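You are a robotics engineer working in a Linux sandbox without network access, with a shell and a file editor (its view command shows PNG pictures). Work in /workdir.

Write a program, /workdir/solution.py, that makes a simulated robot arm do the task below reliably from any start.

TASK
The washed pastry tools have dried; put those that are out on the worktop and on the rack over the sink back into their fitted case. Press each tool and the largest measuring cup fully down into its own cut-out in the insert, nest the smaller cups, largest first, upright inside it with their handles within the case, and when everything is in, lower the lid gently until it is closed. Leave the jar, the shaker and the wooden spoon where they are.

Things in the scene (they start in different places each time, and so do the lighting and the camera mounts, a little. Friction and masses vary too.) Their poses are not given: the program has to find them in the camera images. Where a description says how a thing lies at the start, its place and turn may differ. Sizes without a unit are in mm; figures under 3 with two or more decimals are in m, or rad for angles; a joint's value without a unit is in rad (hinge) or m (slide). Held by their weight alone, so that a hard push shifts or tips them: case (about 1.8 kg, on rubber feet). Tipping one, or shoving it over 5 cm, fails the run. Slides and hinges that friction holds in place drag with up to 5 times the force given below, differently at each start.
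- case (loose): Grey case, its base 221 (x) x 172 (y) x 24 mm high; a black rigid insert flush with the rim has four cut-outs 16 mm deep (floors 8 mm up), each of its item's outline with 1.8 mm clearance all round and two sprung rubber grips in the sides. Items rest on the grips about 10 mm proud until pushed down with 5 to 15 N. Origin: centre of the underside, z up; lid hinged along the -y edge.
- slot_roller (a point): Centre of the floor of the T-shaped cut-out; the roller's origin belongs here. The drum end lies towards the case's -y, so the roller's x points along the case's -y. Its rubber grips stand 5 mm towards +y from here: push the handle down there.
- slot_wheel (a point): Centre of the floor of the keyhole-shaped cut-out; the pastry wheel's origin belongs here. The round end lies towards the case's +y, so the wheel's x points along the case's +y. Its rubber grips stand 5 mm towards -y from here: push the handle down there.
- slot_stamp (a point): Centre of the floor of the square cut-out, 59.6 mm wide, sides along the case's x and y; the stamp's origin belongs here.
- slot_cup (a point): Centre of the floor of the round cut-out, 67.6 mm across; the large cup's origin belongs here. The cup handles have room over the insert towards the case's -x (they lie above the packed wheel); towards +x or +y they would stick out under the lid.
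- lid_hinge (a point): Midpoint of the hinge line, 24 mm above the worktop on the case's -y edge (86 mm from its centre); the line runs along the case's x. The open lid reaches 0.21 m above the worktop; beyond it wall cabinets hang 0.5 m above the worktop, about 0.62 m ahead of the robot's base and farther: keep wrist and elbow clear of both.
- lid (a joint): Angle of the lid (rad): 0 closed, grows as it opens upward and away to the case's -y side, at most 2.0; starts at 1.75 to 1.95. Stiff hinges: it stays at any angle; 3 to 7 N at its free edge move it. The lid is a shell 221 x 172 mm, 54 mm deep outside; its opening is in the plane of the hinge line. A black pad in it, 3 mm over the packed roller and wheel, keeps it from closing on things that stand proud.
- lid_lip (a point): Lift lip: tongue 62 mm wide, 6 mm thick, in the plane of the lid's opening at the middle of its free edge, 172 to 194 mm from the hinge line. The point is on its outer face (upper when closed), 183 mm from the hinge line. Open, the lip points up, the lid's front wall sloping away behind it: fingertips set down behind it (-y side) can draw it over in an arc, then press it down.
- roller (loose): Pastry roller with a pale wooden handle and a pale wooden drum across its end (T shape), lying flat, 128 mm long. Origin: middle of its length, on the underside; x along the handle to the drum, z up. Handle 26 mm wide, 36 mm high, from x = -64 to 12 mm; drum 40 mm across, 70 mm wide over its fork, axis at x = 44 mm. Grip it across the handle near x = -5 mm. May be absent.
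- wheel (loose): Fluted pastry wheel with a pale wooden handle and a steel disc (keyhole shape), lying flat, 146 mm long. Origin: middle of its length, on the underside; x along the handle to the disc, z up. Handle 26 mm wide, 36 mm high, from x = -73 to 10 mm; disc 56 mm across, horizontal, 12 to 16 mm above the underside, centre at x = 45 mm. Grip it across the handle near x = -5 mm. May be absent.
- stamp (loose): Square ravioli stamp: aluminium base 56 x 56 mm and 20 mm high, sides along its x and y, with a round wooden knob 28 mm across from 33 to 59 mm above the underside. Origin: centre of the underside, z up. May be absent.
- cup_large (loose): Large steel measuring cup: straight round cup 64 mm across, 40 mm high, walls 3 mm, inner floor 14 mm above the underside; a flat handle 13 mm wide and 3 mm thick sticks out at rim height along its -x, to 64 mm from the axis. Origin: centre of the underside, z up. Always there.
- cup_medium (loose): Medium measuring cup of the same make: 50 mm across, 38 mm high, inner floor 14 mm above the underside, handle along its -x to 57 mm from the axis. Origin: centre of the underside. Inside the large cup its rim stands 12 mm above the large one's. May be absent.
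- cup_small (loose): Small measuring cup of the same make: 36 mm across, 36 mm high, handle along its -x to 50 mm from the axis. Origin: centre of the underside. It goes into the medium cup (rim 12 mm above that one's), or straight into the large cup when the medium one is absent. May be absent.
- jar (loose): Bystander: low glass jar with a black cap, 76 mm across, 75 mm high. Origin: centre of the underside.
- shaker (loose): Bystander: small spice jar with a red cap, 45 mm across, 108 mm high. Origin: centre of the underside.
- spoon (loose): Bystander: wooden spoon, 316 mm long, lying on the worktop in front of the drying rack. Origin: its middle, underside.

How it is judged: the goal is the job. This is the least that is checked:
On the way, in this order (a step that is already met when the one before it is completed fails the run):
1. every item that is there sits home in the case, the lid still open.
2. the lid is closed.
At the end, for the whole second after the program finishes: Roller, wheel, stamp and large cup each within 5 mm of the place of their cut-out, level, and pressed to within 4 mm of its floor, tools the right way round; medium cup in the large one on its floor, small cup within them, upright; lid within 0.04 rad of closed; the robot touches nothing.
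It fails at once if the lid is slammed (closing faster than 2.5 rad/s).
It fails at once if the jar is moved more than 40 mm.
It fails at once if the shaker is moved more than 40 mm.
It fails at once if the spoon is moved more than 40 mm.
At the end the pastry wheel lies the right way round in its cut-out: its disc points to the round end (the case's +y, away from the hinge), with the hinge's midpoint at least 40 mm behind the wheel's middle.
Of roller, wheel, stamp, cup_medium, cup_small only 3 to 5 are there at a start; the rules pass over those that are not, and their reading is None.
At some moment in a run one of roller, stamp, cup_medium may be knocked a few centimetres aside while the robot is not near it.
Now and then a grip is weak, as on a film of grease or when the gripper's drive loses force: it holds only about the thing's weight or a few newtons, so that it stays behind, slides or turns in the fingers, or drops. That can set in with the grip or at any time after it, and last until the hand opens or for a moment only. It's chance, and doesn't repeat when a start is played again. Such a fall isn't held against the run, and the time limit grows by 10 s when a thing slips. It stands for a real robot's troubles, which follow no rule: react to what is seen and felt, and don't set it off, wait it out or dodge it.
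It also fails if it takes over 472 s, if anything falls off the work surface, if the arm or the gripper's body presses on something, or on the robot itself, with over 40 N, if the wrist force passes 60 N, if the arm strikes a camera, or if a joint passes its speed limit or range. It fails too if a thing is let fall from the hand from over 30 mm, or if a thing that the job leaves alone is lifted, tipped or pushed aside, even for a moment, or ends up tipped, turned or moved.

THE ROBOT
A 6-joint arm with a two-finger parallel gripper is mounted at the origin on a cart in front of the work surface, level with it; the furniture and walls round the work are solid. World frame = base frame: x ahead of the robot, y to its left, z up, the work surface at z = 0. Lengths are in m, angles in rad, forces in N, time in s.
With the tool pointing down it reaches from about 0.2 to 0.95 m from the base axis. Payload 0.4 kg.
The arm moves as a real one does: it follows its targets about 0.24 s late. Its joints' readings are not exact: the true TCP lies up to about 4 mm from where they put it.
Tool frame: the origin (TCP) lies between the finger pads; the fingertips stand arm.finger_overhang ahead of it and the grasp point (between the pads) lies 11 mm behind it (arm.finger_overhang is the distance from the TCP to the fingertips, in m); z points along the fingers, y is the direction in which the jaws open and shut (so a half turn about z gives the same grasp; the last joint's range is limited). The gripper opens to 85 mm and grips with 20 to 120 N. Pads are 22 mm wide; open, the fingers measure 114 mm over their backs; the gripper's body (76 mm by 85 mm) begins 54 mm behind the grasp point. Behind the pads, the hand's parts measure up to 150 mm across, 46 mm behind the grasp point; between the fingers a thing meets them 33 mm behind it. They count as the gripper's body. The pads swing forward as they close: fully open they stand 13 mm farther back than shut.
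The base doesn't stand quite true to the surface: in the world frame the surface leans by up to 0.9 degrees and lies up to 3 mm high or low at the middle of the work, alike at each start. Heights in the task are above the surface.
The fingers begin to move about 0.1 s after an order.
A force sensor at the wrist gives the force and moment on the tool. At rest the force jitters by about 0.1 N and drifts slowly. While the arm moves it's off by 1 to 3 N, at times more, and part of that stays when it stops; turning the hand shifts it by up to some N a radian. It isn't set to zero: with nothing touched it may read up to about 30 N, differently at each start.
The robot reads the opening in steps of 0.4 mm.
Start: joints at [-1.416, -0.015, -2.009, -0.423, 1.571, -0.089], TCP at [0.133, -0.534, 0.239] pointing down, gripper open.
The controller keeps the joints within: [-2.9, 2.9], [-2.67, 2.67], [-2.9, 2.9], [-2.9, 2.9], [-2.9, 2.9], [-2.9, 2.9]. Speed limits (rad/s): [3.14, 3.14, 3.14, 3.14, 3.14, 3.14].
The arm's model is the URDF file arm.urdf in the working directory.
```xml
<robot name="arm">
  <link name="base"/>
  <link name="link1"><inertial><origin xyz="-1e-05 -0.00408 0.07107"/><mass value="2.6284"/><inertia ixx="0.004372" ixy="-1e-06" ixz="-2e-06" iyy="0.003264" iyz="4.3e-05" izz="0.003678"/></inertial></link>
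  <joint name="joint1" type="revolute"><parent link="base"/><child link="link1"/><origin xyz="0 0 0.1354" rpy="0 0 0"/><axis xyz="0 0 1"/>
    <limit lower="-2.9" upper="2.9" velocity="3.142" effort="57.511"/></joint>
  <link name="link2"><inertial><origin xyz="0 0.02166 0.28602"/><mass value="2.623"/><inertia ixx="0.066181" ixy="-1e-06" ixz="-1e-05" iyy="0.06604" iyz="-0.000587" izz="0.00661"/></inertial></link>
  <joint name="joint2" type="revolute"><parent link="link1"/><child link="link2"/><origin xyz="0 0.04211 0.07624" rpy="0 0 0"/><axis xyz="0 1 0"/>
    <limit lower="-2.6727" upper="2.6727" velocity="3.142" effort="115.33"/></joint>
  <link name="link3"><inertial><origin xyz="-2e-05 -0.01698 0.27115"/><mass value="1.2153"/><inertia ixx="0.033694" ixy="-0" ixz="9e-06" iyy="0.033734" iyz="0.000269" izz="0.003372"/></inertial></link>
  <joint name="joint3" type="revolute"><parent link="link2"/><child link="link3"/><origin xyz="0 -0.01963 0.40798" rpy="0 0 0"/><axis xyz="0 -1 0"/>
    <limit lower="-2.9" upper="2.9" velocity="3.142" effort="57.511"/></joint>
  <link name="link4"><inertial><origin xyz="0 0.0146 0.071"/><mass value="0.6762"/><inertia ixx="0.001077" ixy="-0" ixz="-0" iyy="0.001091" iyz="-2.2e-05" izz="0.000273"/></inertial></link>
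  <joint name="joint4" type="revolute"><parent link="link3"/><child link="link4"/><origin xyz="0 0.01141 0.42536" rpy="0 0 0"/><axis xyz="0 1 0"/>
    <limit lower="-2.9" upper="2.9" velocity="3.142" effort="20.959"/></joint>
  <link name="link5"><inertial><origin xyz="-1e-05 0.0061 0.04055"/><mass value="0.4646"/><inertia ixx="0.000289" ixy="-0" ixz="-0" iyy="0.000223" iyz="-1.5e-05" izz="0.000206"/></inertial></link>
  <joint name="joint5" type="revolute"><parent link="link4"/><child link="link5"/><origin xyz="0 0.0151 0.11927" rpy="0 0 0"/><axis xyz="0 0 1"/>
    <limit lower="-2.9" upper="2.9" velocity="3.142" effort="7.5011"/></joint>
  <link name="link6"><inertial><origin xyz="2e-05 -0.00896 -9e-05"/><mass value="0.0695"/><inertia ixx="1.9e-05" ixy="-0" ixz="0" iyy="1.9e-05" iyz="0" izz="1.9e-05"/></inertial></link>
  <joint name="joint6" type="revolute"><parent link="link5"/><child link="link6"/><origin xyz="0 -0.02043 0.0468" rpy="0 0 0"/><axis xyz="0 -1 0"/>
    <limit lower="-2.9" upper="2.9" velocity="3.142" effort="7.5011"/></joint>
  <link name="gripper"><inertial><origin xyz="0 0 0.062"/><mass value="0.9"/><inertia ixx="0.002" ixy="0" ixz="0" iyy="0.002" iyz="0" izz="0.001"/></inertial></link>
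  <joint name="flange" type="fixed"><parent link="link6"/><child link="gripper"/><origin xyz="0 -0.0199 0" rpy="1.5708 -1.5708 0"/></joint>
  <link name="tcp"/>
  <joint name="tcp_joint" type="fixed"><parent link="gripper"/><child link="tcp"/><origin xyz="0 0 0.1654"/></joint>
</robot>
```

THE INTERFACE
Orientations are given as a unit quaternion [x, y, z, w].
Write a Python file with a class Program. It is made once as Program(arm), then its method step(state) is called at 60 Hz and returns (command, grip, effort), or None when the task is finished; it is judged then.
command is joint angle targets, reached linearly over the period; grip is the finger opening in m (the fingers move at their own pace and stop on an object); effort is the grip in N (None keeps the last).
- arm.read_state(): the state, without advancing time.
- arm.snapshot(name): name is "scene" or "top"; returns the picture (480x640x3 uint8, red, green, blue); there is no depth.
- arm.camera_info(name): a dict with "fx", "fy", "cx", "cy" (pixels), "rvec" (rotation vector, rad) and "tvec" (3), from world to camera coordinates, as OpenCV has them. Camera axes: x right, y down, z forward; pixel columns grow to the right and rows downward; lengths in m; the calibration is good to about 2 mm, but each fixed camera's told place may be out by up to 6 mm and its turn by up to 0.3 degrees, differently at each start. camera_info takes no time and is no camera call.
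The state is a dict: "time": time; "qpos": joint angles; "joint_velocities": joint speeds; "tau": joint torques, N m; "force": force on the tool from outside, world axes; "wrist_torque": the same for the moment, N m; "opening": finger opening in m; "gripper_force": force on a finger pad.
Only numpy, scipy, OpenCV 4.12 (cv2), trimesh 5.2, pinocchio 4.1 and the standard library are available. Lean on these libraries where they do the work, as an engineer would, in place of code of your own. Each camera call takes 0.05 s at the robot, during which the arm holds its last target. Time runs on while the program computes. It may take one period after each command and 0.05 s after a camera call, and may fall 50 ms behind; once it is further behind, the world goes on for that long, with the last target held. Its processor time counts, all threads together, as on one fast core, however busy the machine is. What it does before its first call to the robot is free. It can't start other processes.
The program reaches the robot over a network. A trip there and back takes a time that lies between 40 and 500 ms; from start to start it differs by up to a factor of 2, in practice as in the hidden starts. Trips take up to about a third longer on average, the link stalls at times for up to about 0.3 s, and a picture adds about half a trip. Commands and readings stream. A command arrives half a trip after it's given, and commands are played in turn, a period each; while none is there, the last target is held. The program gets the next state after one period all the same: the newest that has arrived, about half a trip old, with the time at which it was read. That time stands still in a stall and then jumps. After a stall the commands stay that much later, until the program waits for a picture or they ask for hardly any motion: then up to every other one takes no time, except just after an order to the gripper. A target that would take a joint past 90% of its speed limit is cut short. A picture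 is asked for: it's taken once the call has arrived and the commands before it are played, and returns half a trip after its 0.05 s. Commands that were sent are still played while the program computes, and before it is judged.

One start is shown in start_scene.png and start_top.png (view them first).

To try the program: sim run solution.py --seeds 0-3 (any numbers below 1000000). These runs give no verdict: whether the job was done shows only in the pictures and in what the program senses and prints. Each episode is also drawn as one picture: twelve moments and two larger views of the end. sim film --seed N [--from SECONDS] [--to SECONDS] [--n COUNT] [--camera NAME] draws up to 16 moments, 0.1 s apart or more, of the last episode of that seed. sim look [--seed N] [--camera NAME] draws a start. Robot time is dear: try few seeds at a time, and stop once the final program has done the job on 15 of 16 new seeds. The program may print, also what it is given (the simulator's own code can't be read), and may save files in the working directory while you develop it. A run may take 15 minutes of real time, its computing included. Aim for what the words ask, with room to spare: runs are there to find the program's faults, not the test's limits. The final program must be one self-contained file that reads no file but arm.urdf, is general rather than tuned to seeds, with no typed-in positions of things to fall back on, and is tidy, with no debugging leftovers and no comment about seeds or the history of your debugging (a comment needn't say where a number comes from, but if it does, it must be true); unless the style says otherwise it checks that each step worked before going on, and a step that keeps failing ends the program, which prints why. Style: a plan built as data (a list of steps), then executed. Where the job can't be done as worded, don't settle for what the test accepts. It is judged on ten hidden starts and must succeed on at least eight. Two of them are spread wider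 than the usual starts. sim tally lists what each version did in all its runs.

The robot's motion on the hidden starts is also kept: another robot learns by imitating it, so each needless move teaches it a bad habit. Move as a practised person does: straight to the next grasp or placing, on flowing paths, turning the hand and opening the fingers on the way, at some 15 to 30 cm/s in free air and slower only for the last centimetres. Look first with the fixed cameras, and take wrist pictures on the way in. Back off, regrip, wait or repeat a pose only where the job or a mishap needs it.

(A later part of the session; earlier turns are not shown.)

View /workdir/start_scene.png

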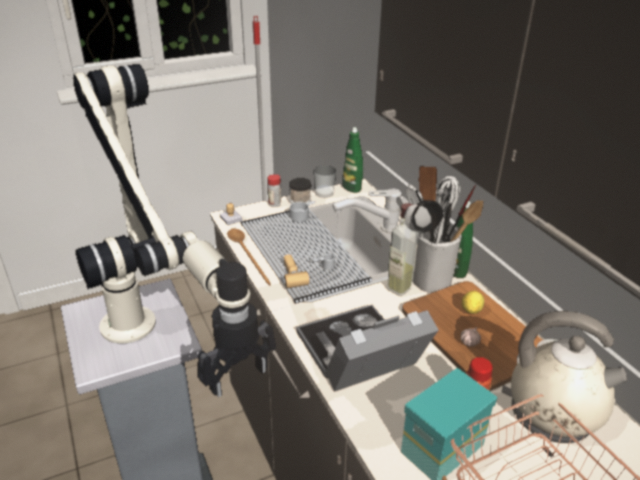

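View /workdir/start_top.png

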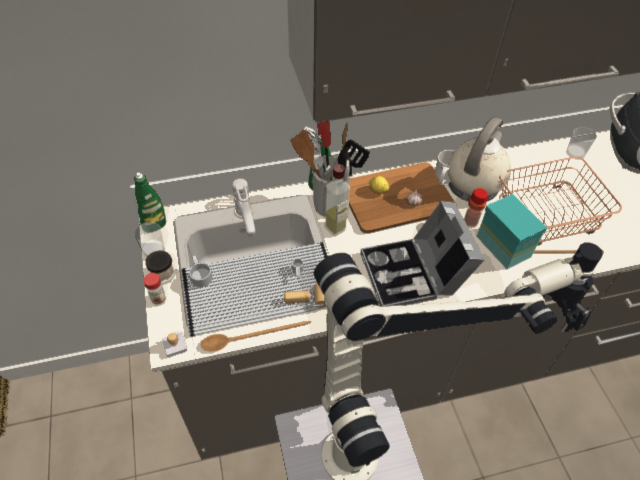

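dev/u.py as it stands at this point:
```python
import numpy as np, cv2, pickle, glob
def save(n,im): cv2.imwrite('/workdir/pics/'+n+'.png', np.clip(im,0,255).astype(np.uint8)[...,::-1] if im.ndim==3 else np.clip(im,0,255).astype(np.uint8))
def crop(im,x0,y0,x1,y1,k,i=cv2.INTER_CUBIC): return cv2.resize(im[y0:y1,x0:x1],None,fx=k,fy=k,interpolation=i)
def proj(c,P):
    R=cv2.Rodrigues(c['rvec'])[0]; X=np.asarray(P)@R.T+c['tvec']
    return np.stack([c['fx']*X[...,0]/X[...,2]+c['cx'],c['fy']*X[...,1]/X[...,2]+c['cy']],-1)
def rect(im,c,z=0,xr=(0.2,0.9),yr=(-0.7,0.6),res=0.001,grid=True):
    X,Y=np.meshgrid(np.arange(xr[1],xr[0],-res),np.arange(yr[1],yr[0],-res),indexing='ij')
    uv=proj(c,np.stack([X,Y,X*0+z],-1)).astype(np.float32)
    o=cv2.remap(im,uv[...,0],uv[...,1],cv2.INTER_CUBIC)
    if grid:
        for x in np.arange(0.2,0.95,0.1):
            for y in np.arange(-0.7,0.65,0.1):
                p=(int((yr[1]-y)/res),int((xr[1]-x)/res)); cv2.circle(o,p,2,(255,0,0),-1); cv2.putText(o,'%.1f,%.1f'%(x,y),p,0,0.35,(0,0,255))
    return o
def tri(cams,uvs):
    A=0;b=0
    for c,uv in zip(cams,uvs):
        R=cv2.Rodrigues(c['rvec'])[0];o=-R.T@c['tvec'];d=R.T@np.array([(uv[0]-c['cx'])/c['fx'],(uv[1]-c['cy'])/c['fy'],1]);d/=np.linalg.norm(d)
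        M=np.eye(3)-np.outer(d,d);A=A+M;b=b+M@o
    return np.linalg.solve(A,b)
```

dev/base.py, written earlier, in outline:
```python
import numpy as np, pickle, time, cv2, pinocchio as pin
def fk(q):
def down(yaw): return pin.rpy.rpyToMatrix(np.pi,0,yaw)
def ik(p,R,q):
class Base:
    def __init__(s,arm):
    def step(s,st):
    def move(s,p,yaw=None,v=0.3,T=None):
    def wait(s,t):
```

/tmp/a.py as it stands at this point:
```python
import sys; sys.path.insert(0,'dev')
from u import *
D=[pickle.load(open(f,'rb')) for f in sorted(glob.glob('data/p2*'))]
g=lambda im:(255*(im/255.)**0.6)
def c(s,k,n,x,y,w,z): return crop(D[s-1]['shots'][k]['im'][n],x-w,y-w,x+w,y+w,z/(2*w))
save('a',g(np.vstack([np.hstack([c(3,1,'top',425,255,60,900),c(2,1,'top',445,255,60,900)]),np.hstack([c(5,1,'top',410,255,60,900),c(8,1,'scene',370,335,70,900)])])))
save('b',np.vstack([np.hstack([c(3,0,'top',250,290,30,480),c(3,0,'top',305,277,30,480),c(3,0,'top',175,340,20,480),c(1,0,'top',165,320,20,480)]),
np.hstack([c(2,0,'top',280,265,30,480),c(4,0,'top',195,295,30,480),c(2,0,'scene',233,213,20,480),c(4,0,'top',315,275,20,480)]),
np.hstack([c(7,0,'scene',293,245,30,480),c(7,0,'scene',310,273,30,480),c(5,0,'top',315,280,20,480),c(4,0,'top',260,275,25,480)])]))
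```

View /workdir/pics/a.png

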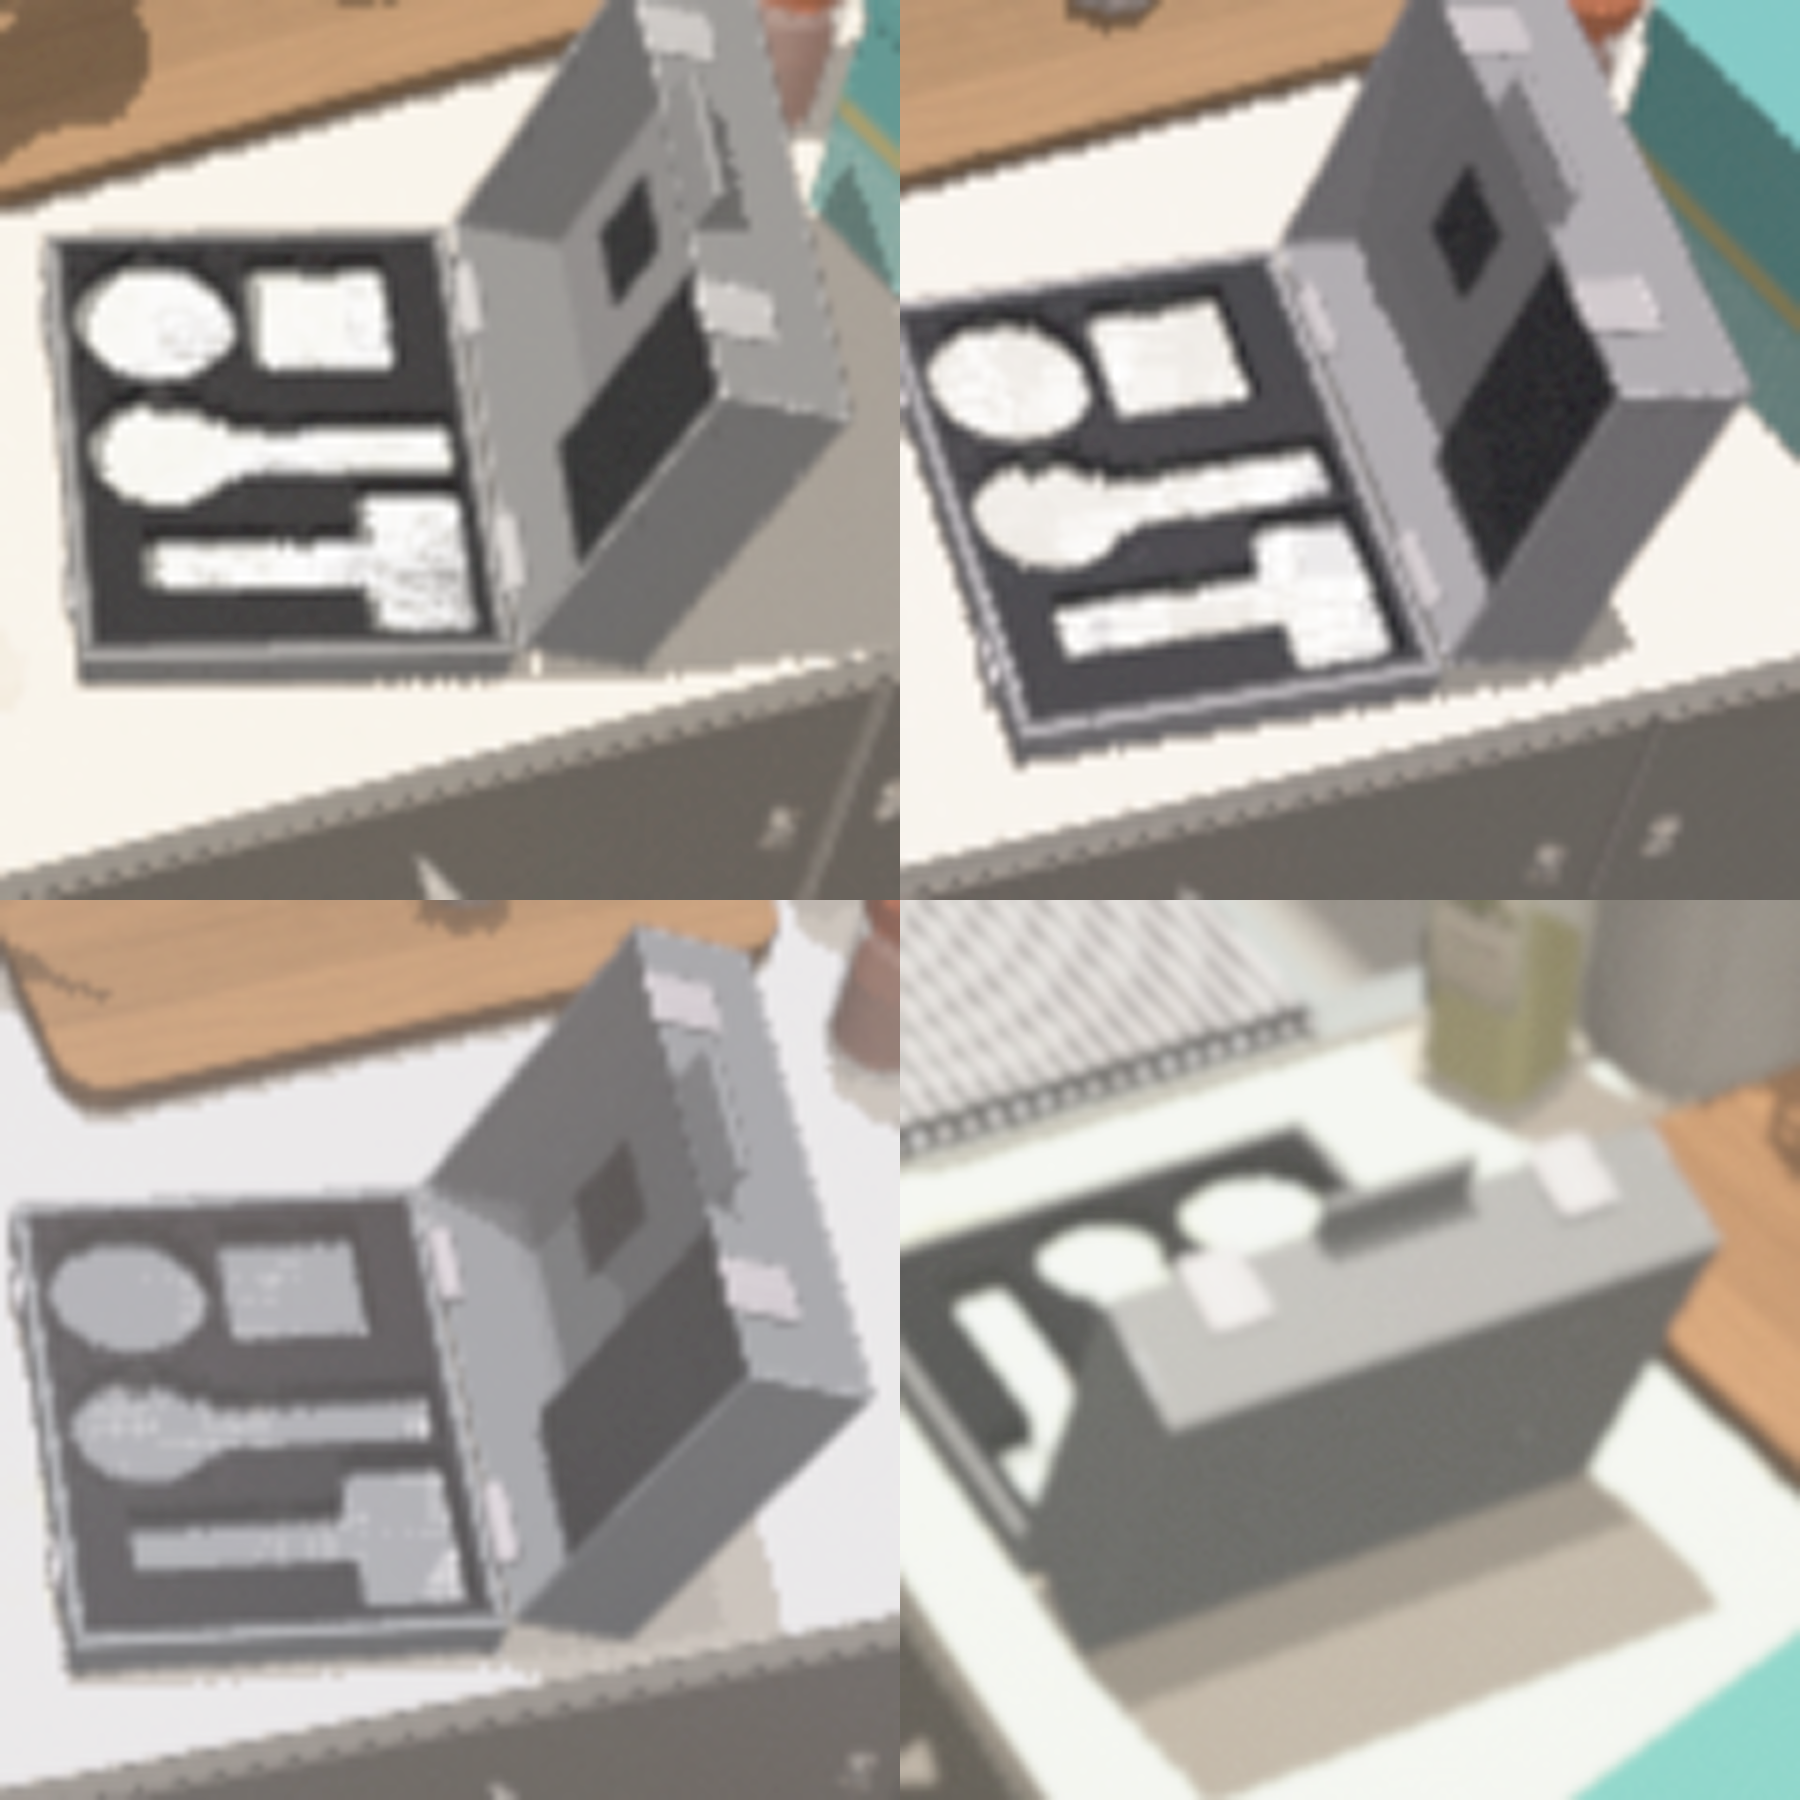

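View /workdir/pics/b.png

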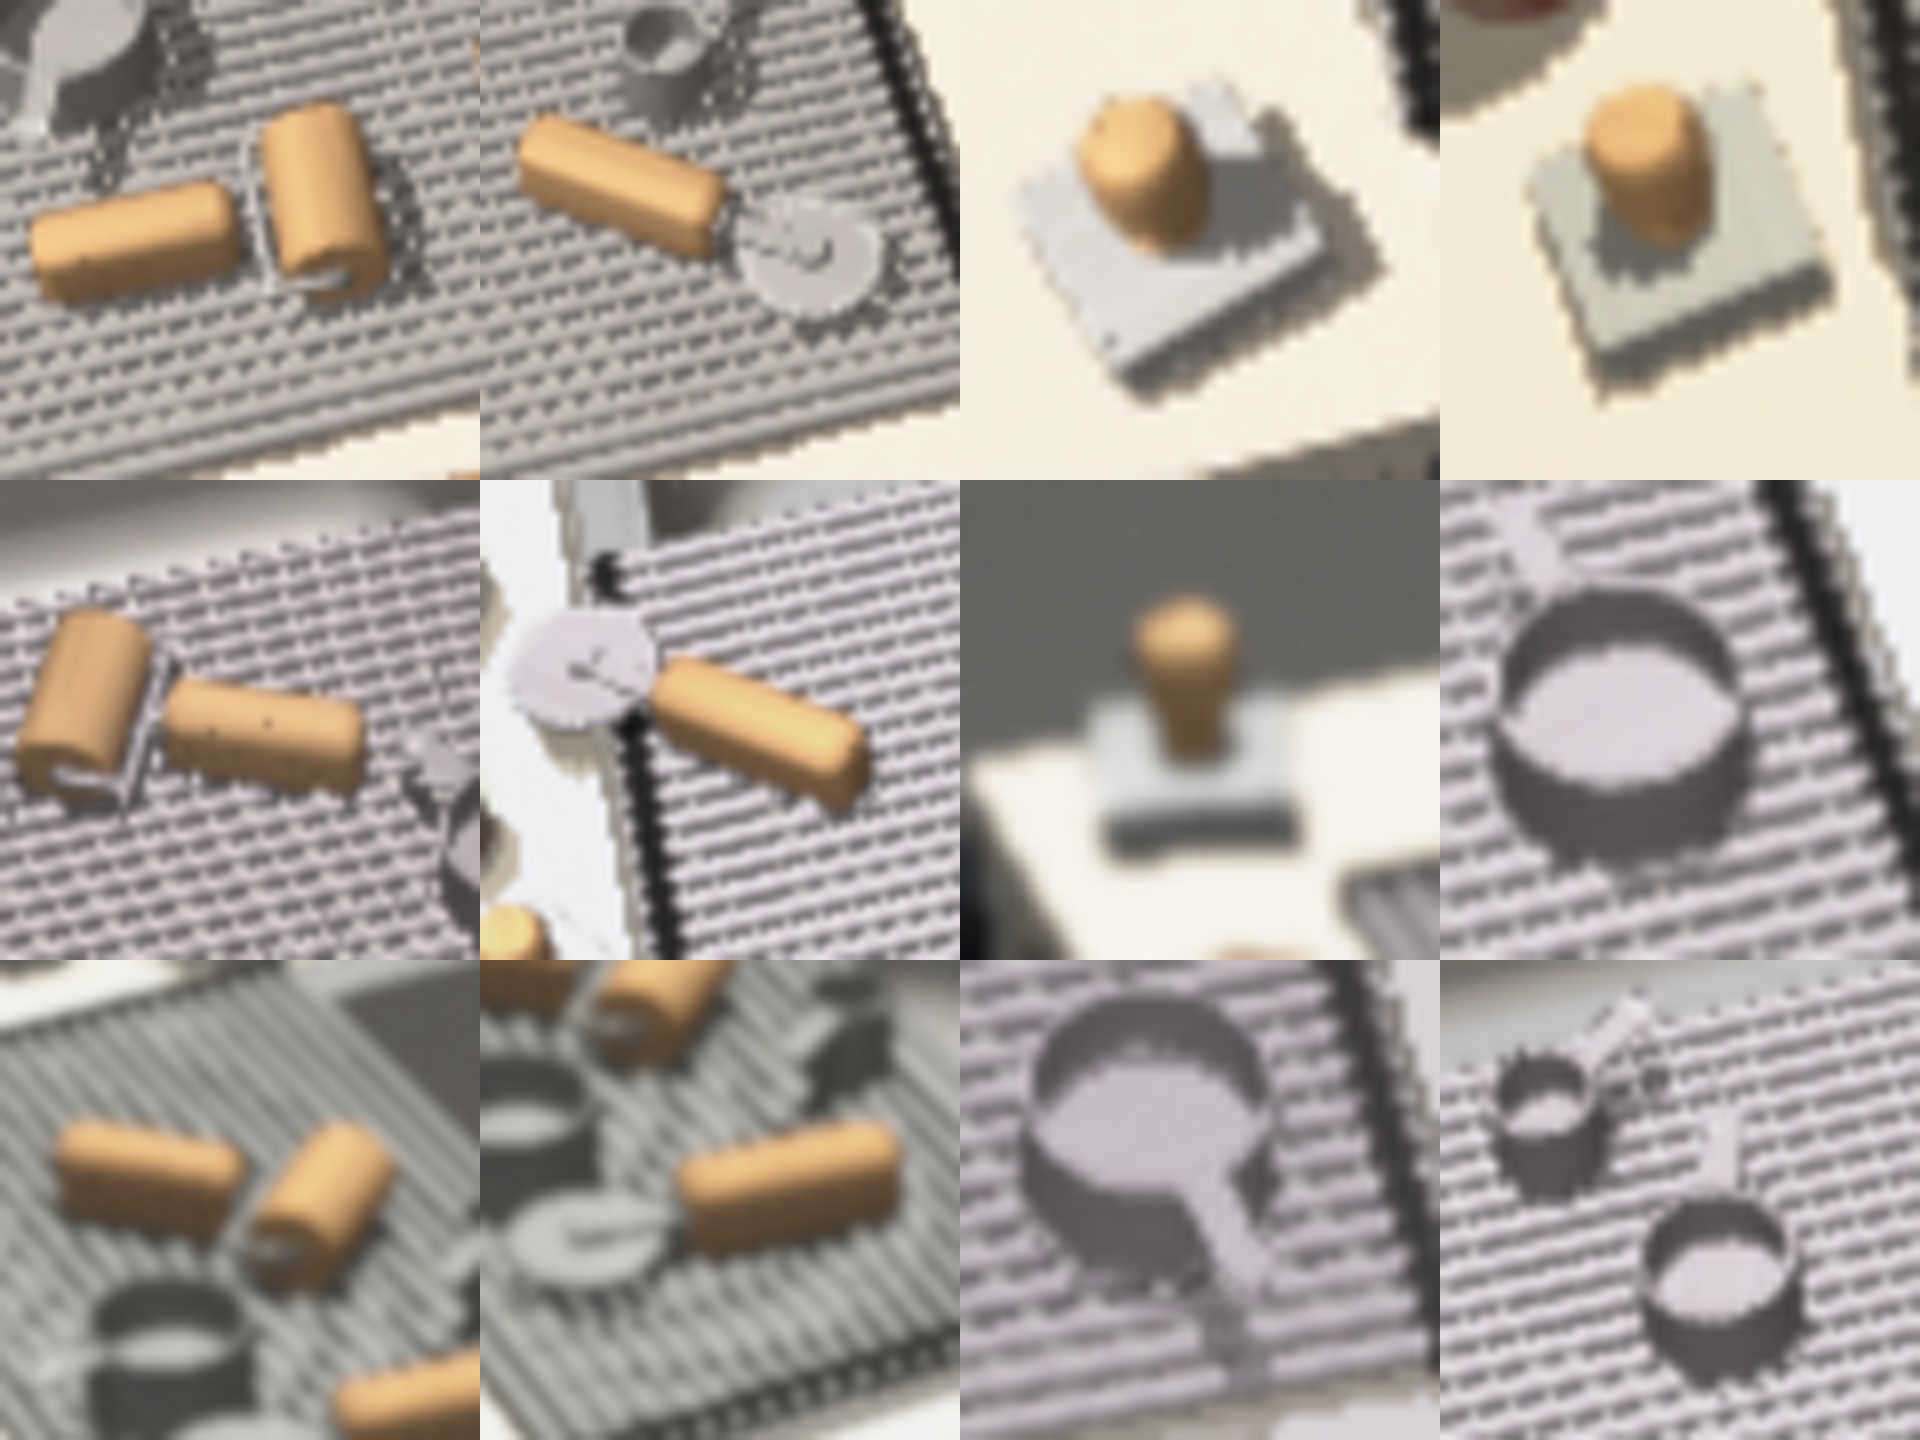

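```bash
cd /workdir; cat > /tmp/a.py <<'E'
import sys; sys.path.insert(0,'dev')
from u import *
from base import *
DD=[pickle.load(open(f,'rb')) for f in sorted(glob.glob('data/p2*'))]
rows=[]
for n in ('top','scene'):
  r=[]
  for s,k in [(3,0),(3,1),(3,2)]:
    d=DD[s-1]; sh=d['shots'][k]; q=sh['st']['qpos']; T=fk(q); c=d['cam'][n]
    P=[D.oMi[j].translation.copy() for j in (4,5,6)]+[D.oMf[M.getFrameId('gripper')].translation.copy(),T.translation]
    uv=proj(c,np.array(P)); x,y=((uv[0]+uv[2]*2+uv[4])/4).astype(int); w=65;z=5
    im=(255*(crop(sh['im'][n],x-w,y-w,x+w,y+w,z)/255.)**0.6).astype(np.uint8)
    for p in uv: cv2.circle(im,tuple(((p-[x-w,y-w]+.5)*z).astype(int)),3,(255,0,0),-1)
    r.append(im)
  rows.append(np.hstack(r))
save('a',np.vstack(rows))
E
python3 /tmp/a.py
```

View /workdir/pics/a.png

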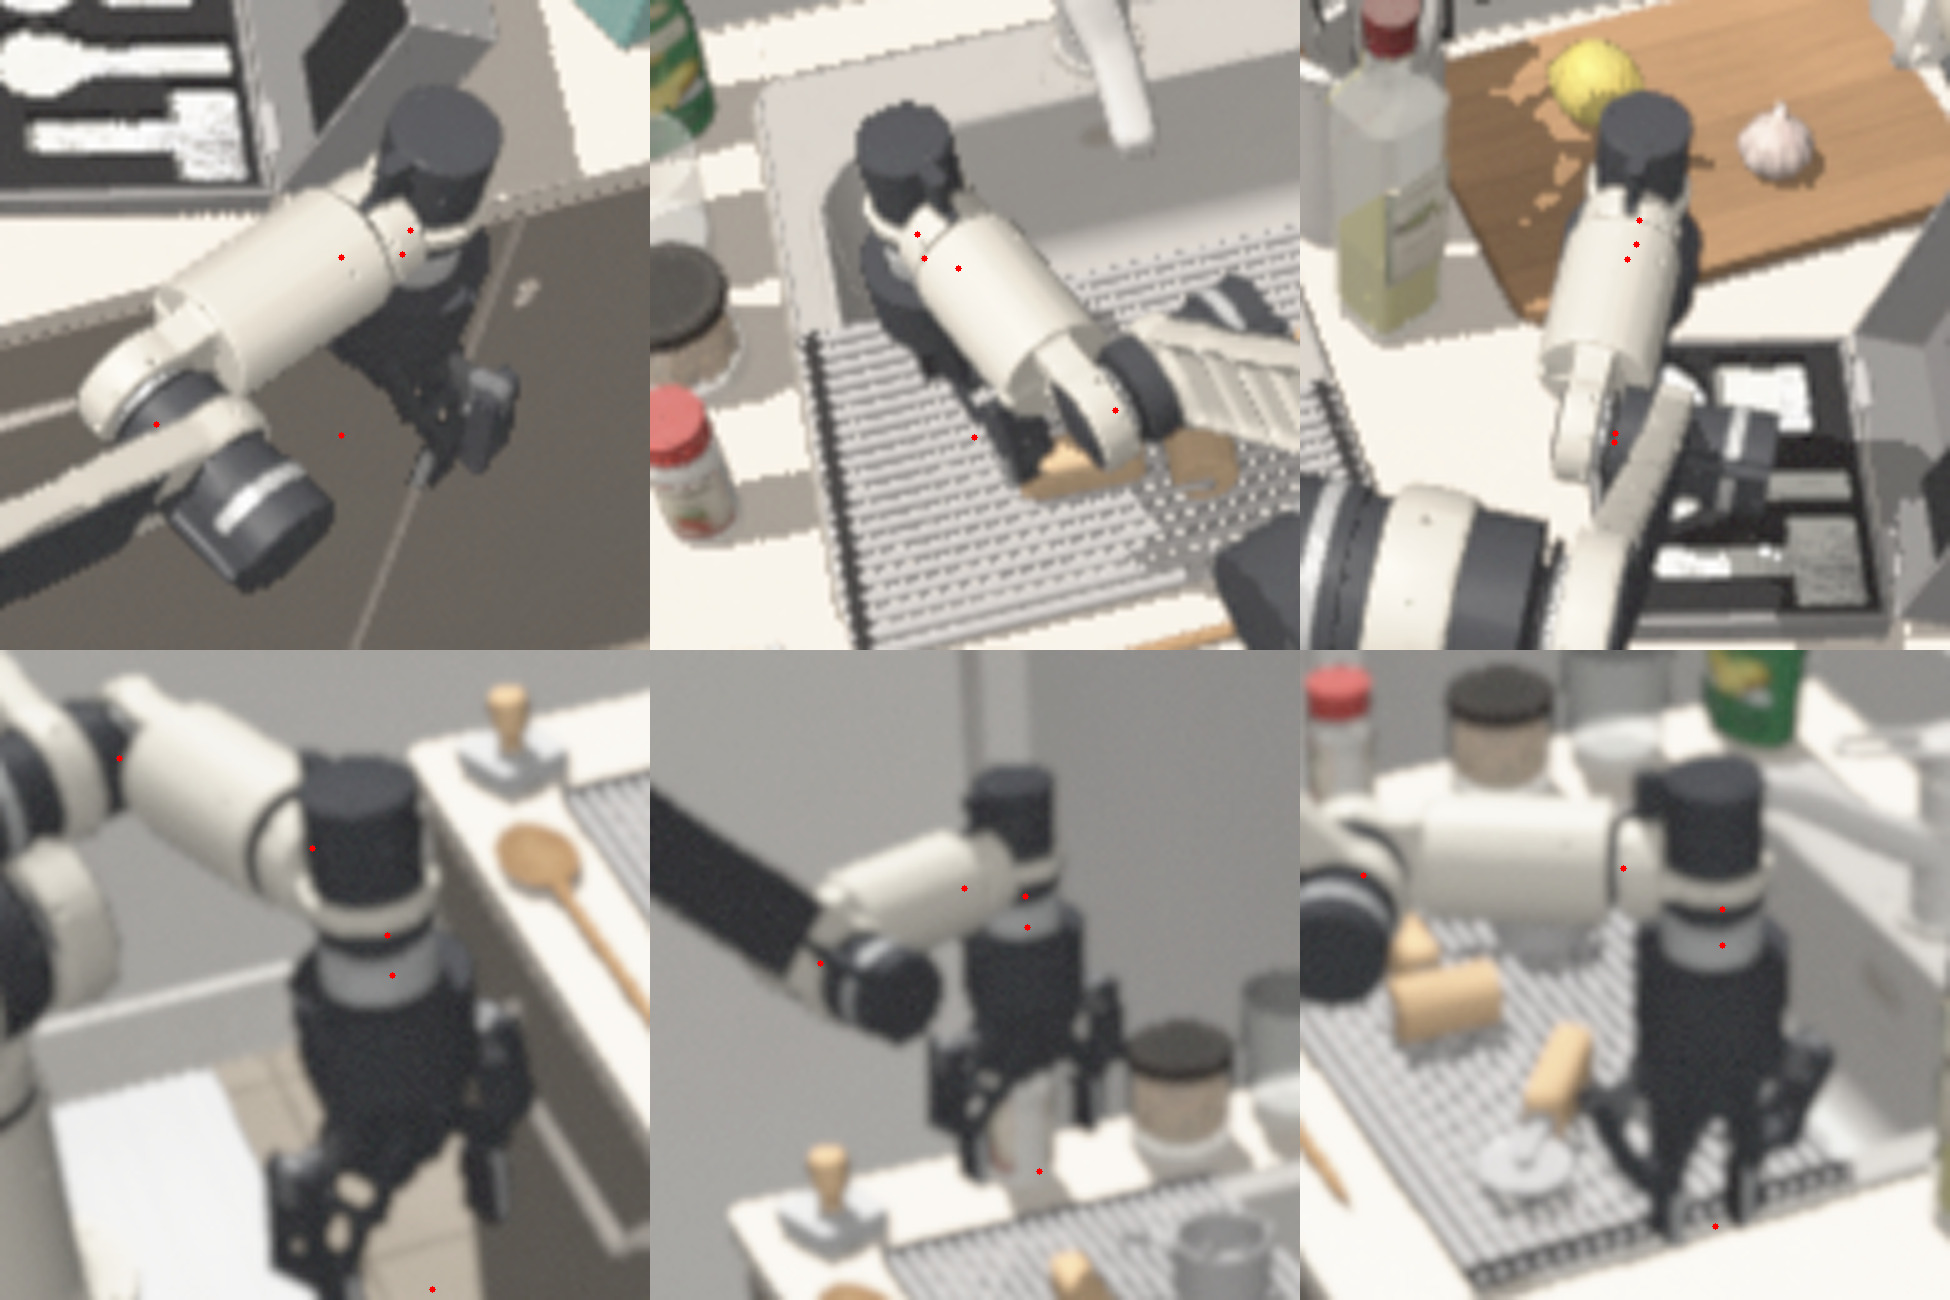

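```bash
cd /workdir; cat > dev/vis.py <<'E'
import copy
import cv2
import numpy as np
import pinocchio as pin
cv2.setNumThreads(1)
MM = 1e-3

def pose(position=(0, 0, 0), yaw=0.0, pitch=0.0, roll=0.0):
    T = np.eye(4)
    T[:3, :3] = pin.rpy.rpyToMatrix(roll, pitch, yaw)
    T[:3, 3] = position
    return T

def apply(T, points):
    return np.asarray(points) @ T[:3, :3].T + T[:3, 3]

class Mesh:
    def __init__(self, quads, colours):
        self.quads, self.colours = quads, colours
    def __add__(self, other):
        return Mesh(np.vstack([self.quads, other.quads]), np.vstack([self.colours, other.colours]))
    def at(self, T):
        return Mesh(apply(T, self.quads), self.colours)
    def moved(self, x=0, y=0, z=0, **turn):
        return self.at(pose(np.array([x, y, z]) * MM, **turn))

def loft(outline, profile, colour):
    outline = np.asarray(outline, float)
    rings = np.array([np.c_[outline * s, np.full(len(outline), z)] for s, z in profile]) * MM
    ahead = np.roll(rings, -1, axis=1)
    quads = np.stack([rings[:-1], ahead[:-1], ahead[1:], rings[1:]], axis=2).reshape(-1, 4, 3)
    return Mesh(quads, np.tile(np.array(colour, float), (len(quads), 1)))

def circle(radius=1.0, start=0.0, count=20):
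    angles = np.linspace(start, 2 * np.pi - start, count, endpoint=start > 0)
    return radius * np.c_[np.cos(angles), np.sin(angles)]

def rectangle(hx, hy):
    return np.array([(hx, -hy), (hx, hy), (-hx, hy), (-hx, -hy)])

def prism(outline, low, high, colour):
    return loft(outline, [(0, low), (1, low), (1, high), (0, high)], colour)

def cylinder(r, low, high, colour):
    return prism(circle(r), low, high, colour)

def box(xs, ys, zs, colour):
    return prism(rectangle(np.ptp(xs) / 2, np.ptp(ys) / 2), *zs, colour).moved(np.mean(xs), np.mean(ys))

class Camera:
    def __init__(self, info, blur):
        self.focal = np.array([info["fx"], info["fy"]])
        self.middle = np.array([info["cx"], info["cy"]])
        self.rotation = cv2.Rodrigues(np.asarray(info["rvec"], float))[0]
        self.position = -self.rotation.T @ np.asarray(info["tvec"], float)
        self.blur = blur
    def corrected(self, error):
        c = copy.copy(self)
        c.position = self.position + error[:3]
        c.rotation = pin.exp3(error[3:6]) @ self.rotation
        return c
    def project(self, points):
        local = (points - self.position) @ self.rotation.T
        return local[..., :2] / local[..., 2:] * self.focal + self.middle

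FINE = 4
SMOOTH = 1.25

class View:
    def __init__(self, image, camera):
        self.raw = image.astype(np.float32)
        self.camera = camera
        self.image = cv2.GaussianBlur(self.raw, (0, 0), np.sqrt(SMOOTH**2 - camera.blur**2))

    def window(self, points, margin):
        px = self.camera.project(points).reshape(-1, 2)
        low = np.floor(px.min(0)).astype(int) - margin
        return low, np.ceil(px.max(0)).astype(int) + margin + 1 - low

    def cut(self, corner, size):
        cols, rows = (np.clip(np.arange(c, c + s), 0, n - 1) for c, s, n in zip(corner, size, self.image.shape[1::-1]))
        return self.image[np.ix_(rows, cols)]

    def draw(self, mesh, corner, size):
        quads = mesh.quads
        normals = np.cross(quads[:, 2] - quads[:, 0], quads[:, 3] - quads[:, 1])
        facing = np.einsum("ij,ij->i", normals, self.camera.position - quads[:, 0]) > 0
        up = normals[facing, 2] / np.linalg.norm(normals[facing], axis=1)
        colours = mesh.colours[facing] * (0.5 + 0.5 * np.maximum(up, 0))[:, None]
        colours = np.c_[colours, np.full(len(up), 255)].tolist()
        px = (self.camera.project(quads[facing]) - corner + 0.5) * FINE - 0.5
        canvas = np.zeros((size[1] * FINE, size[0] * FINE, 4), np.uint8)
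        for quad, colour in zip(np.rint(px * 16).astype(np.int32), colours):
            cv2.fillConvexPoly(canvas, quad, colour, cv2.LINE_8, 4)
        for _ in range(2):
            canvas = cv2.resize(canvas, None, fx=0.5, fy=0.5, interpolation=cv2.INTER_AREA)
        layer = cv2.GaussianBlur(canvas.astype(np.float32), (0, 0), SMOOTH)
        return layer[..., :3], layer[..., 3:] / 255

def features(image):
    luma = image @ np.float32([0.3, 0.4, 0.3])
    warmth = (image[..., 0] - image[..., 2]) / (luma + 30)
    detail = np.dstack([luma / 12, warmth / 0.07])
    detail -= cv2.GaussianBlur(detail, (0, 0), 2.0)
    return detail / np.sqrt(cv2.GaussianBlur(detail**2, (0, 0), 2.0) + 1) * np.float32([1, 2])

def backdrop(patch, cover, grow):
    free = 1 - cv2.dilate(np.float32(cover > 0.2), cv2.getStructuringElement(cv2.MORPH_ELLIPSE, (2 * grow + 1,) * 2))[..., None]
    known = np.dstack([patch * free, free])
    spread = cv2.GaussianBlur(known, (0, 0), 1.0 + grow / 2) + 1e-5 * known.mean((0, 1))
    return patch * free + (1 - free) * spread[..., :3] / spread[..., 3:]

def match(view, mesh, reach):
    corner, size = view.window(mesh.quads, 5)
    colour, cover = view.draw(mesh, corner, size)
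    wide = view.cut(corner - reach, size + 2 * reach)
    behind = backdrop(view.cut(corner, size), cover, 3)
    mask = np.float32(cover > 0.02)
    template = features(colour + (1 - cover) * behind) * mask
    scores = cv2.matchTemplate(features(wide), template, cv2.TM_CCORR)
    return np.array(cv2.minMaxLoc(scores)[3], float) - reach

def fit(view, shape, values=(), steps=(), reach=0, rounds=3, dbg=None):
    mesh = shape(*values)
    x = np.r_[match(view, mesh, reach) if reach else (0.0, 0.0), values]
    corner, size = view.window(mesh.quads, 6)
    corner = corner + x[:2].astype(int)
    patch = view.cut(corner, size)
    seen = features(patch)
    steps = np.r_[0.7, 0.7, steps]
    def drawn(x):
        colour, cover = view.draw(shape(*x[2:]), corner - x[:2], size)
        return colour + (1 - cover) * behind
    for _ in range(rounds):
        colour, cover = view.draw(shape(*x[2:]), corner - x[:2], size)
        behind = backdrop(patch, cover, 1)
        mask = cover[..., 0] > 0.03
        model = features(colour + (1 - cover) * behind)[mask].ravel()
        target = seen[mask].ravel()
        J = np.array([(features(drawn(x + d)) - features(drawn(x - d)))[mask].ravel() / 2 for d in np.diag(steps)]).T
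        gain = max(model @ target / (model @ model), 0.5)
        error = target / gain - model
        weights = 1 / (1 + (error / 0.6) ** 2)
        H = J.T * weights @ J
        move = np.linalg.solve(H + np.eye(len(x)), J.T @ (weights * error))
        x += np.clip(1.2 * move, -2, 2) * steps
    score = model @ target / np.sqrt((model @ model) * (target @ target))
    if dbg is not None: dbg.append((patch, drawn(x)))
    return x, score, steps * np.sqrt(np.diag(np.linalg.inv(H + np.eye(len(x)))))

def score(view, mesh, shift=np.zeros(2)):
    corner, size = view.window(mesh.quads, 6); corner = corner + shift.astype(int)
    patch = view.cut(corner, size)
    colour, cover = view.draw(mesh, corner - shift, size)
    mask = cover[..., 0] > 0.03
    a = features(colour + (1 - cover) * backdrop(patch, cover, 1))[mask].ravel(); b = features(patch)[mask].ravel()
    return a @ b / np.sqrt((a @ a) * (b @ b))

def sheet(dbg,n=8,S=220):
    t=[np.vstack([cv2.resize(np.pad(x,((0,max(x.shape)-x.shape[0]),(0,max(x.shape)-x.shape[1]),(0,0))),(S,S),interpolation=cv2.INTER_CUBIC) for x in p]) for p in dbg]
    t+=[t[0]*0]*(-len(t)%n)
    return np.vstack([np.hstack(t[i:i+n]) for i in range(0,len(t),n)])
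BLUR={'top':0.55,'scene':1.1}
E
cat > dev/fitwrist.py <<'E'
import sys,time; sys.path.insert(0,'dev')
from u import *
from vis import *
import base
DD=[pickle.load(open(f,'rb')) for f in sorted(glob.glob('data/p[12]*'))]
CREAM=(250,245,225);BLACK=(45,45,50);GREY=(170,170,170)
P=dict(tr=30,t0=-85,t1=-3,mr=23.5,m1=55,rr=28,r0=-12,r1=0,gr=23,g1=-21,b1=-40,br=37.5,b0=-100,nr=26,n1=15)
def wrist(P,cam):
    up=lambda m:m.moved(z=46.8,roll=-np.pi/2)
    motor=up(cylinder(P['br'],P['b0'],P['b1'],BLACK)+cylinder(P['gr'],P['b1'],P['g1'],GREY)+cylinder(P['mr'],P['g1'],P['r0'],BLACK)+cylinder(P['rr'],P['r0'],P['r1'],CREAM)+cylinder(P['mr'],P['r1'],P['m1'],BLACK))
    tube=cylinder(P['tr'],P['t0'],P['t1'],CREAM); neck=cylinder(P['nr'],0,P['n1'],CREAM)
    return motor+neck+tube if cam[2]<0 else tube+neck+motor
S=[]
for i,d in enumerate(DD):
    for sh in d['shots']:
        base.fk(sh['st']['qpos']); T=base.D.oMi[5].homogeneous.copy()
        for n in ('top','scene'):
            c=Camera(d['cam'][n],BLUR[n]); S.append((i,n,View(sh['im'][n],c),T,apply(np.linalg.inv(T),c.position)))
for it in range(4):
    dbg=[];t=time.time()
    R=[]
    for i,n,v,T,c in S:
        m=wrist(P,c).at(T); R.append(fit(v,lambda:m,reach=9,dbg=dbg))
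    print((time.time()-t)/len(S),np.mean([r[1] for r in R]))
    if it==3:break
    f=lambda P:np.mean([score(v,wrist(P,c).at(T),r[0]) for (i,n,v,T,c),r in zip(S,R)])
    for k in P:
        a,b,c=[f({**P,k:P[k]+e}) for e in(-1,0,1)]
        P[k]=round(P[k]+float(np.clip((c-a)/2/max(2*b-a-c,1e-6),-2,2)),1)
    print(P)
for n in('top','scene'):
  for j in range(len(DD)): print(n,j,*['(%.2f %.2f|%.2f)'%(*r[0],r[1]) for s,r in zip(S,R) if s[:2]==(j,n)])
save('a',sheet(dbg[:32]))
E
OMP_NUM_THREADS=1 python3 dev/fitwrist.py
```

View /workdir/pics/a.png

```text
0.025789444263164815 0.6120225
{'tr': 28.6, 't0': -84.0, 't1': -1.7, 'mr': 22.4, 'm1': 53.0, 'rr': 26.0, 'r0': -10.0, 'r1': 2.0, 'gr': 23.2, 'g1': -21.4, 'b1': -42.0, 'br': 36.8, 'b0': -98.0, 'nr': 28.0, 'n1': 17.0}
0.02486266233982184 0.6978817
{'tr': 28.6, 't0': -83.7, 't1': -1.4, 'mr': 22.5, 'm1': 51.0, 'rr': 25.4, 'r0': -8.0, 'r1': 2.7, 'gr': 22.8, 'g1': -21.0, 'b1': -42.2, 'br': 36.5, 'b0': -96.0, 'nr': 27.3, 'n1': 19.0}
0.01790186992058387 0.732928
{'tr': 28.7, 't0': -83.6, 't1': -0.8, 'mr': 22.7, 'm1': 49.0, 'rr': 25.7, 'r0': -6.0, 'r1': 3.1, 'gr': 22.5, 'g1': -20.7, 'b1': -41.8, 'br': 36.5, 'b0': -94.0, 'nr': 25.8, 'n1': 21.0}
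0.017751204661833934 0.7592873
top 0 (2.07 -1.25|0.77) (1.89 -0.79|0.80) (2.06 -0.53|0.78) (2.41 -1.77|0.80) (2.34 -2.82|0.77) (0.92 -0.63|0.76) (0.41 0.08|0.86) (1.44 -1.03|0.88) (1.10 -0.57|0.81)
top 1 (-0.57 3.31|0.77) (0.33 3.12|0.76) (-2.20 3.47|0.89)
top 2 (3.16 -1.75|0.76) (3.38 -0.01|0.80) (0.70 -0.58|0.89)
top 3 (1.00 -2.25|0.70) (1.39 -1.86|0.73) (-1.06 -1.43|0.86)
top 4 (2.74 4.08|0.74) (4.10 3.63|0.76) (1.17 4.42|0.88)
top 5 (1.86 -1.70|0.73) (1.82 -0.22|0.74) (-0.38 -1.09|0.85)
top 6 (2.14 1.55|0.72) (3.80 1.62|0.75) (0.78 2.27|0.87)
top 7 (0.88 -1.24|0.76) (1.10 -0.64|0.78) (-1.28 -0.71|0.89)
top 8 (3.17 -0.28|0.71) (3.71 0.11|0.74) (1.12 0.54|0.88)
top 9 (1.33 1.06|0.76) (2.34 0.85|0.71) (-0.29 1.80|0.88)
top 10 (0.15 -2.32|0.76) (1.72 -1.71|0.78) (-1.14 -1.26|0.89)
scene 0 (-0.55 -2.30|0.76) (0.26 -2.30|0.65) (0.63 -1.89|0.74) (0.99 -2.27|0.69) (1.04 -2.70|0.68) (0.55 -1.89|0.76) (0.45 -1.11|0.72) (0.27 -1.21|0.72) (-0.04 -1.48|0.72)
scene 1 (0.79 -0.03|0.78) (1.12 -0.70|0.69) (0.84 0.01|0.74)
scene 2 (-0.53 1.67|0.76) (0.00 1.71|0.71) (-0.52 1.55|0.77)
scene 3 (-2.28 -1.03|0.80) (-1.30 -1.67|0.68) (-2.19 -0.87|0.73)
scene 4 (-3.52 0.27|0.77) (-2.26 0.32|0.69) (-2.64 0.70|0.76)
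scene 5 (-0.58 -1.50|0.79) (-0.16 -1.38|0.69) (-0.39 -1.31|0.76)
scene 6 (-0.34 0.64|0.72) (-0.24 0.95|0.65) (-0.34 0.89|0.72)
scene 7 (-0.96 0.00|0.74) (0.38 0.08|0.66) (-0.55 0.94|0.70)
scene 8 (2.40 0.65|0.75) (2.52 0.60|0.69) (2.24 0.46|0.73)
scene 9 (0.37 -2.98|0.74) (1.51 -2.51|0.68) (0.80 -2.36|0.72)
scene 10 (-2.60 -2.54|0.76) (-1.12 -2.75|0.68) (-1.89 -2.21|0.74)
```

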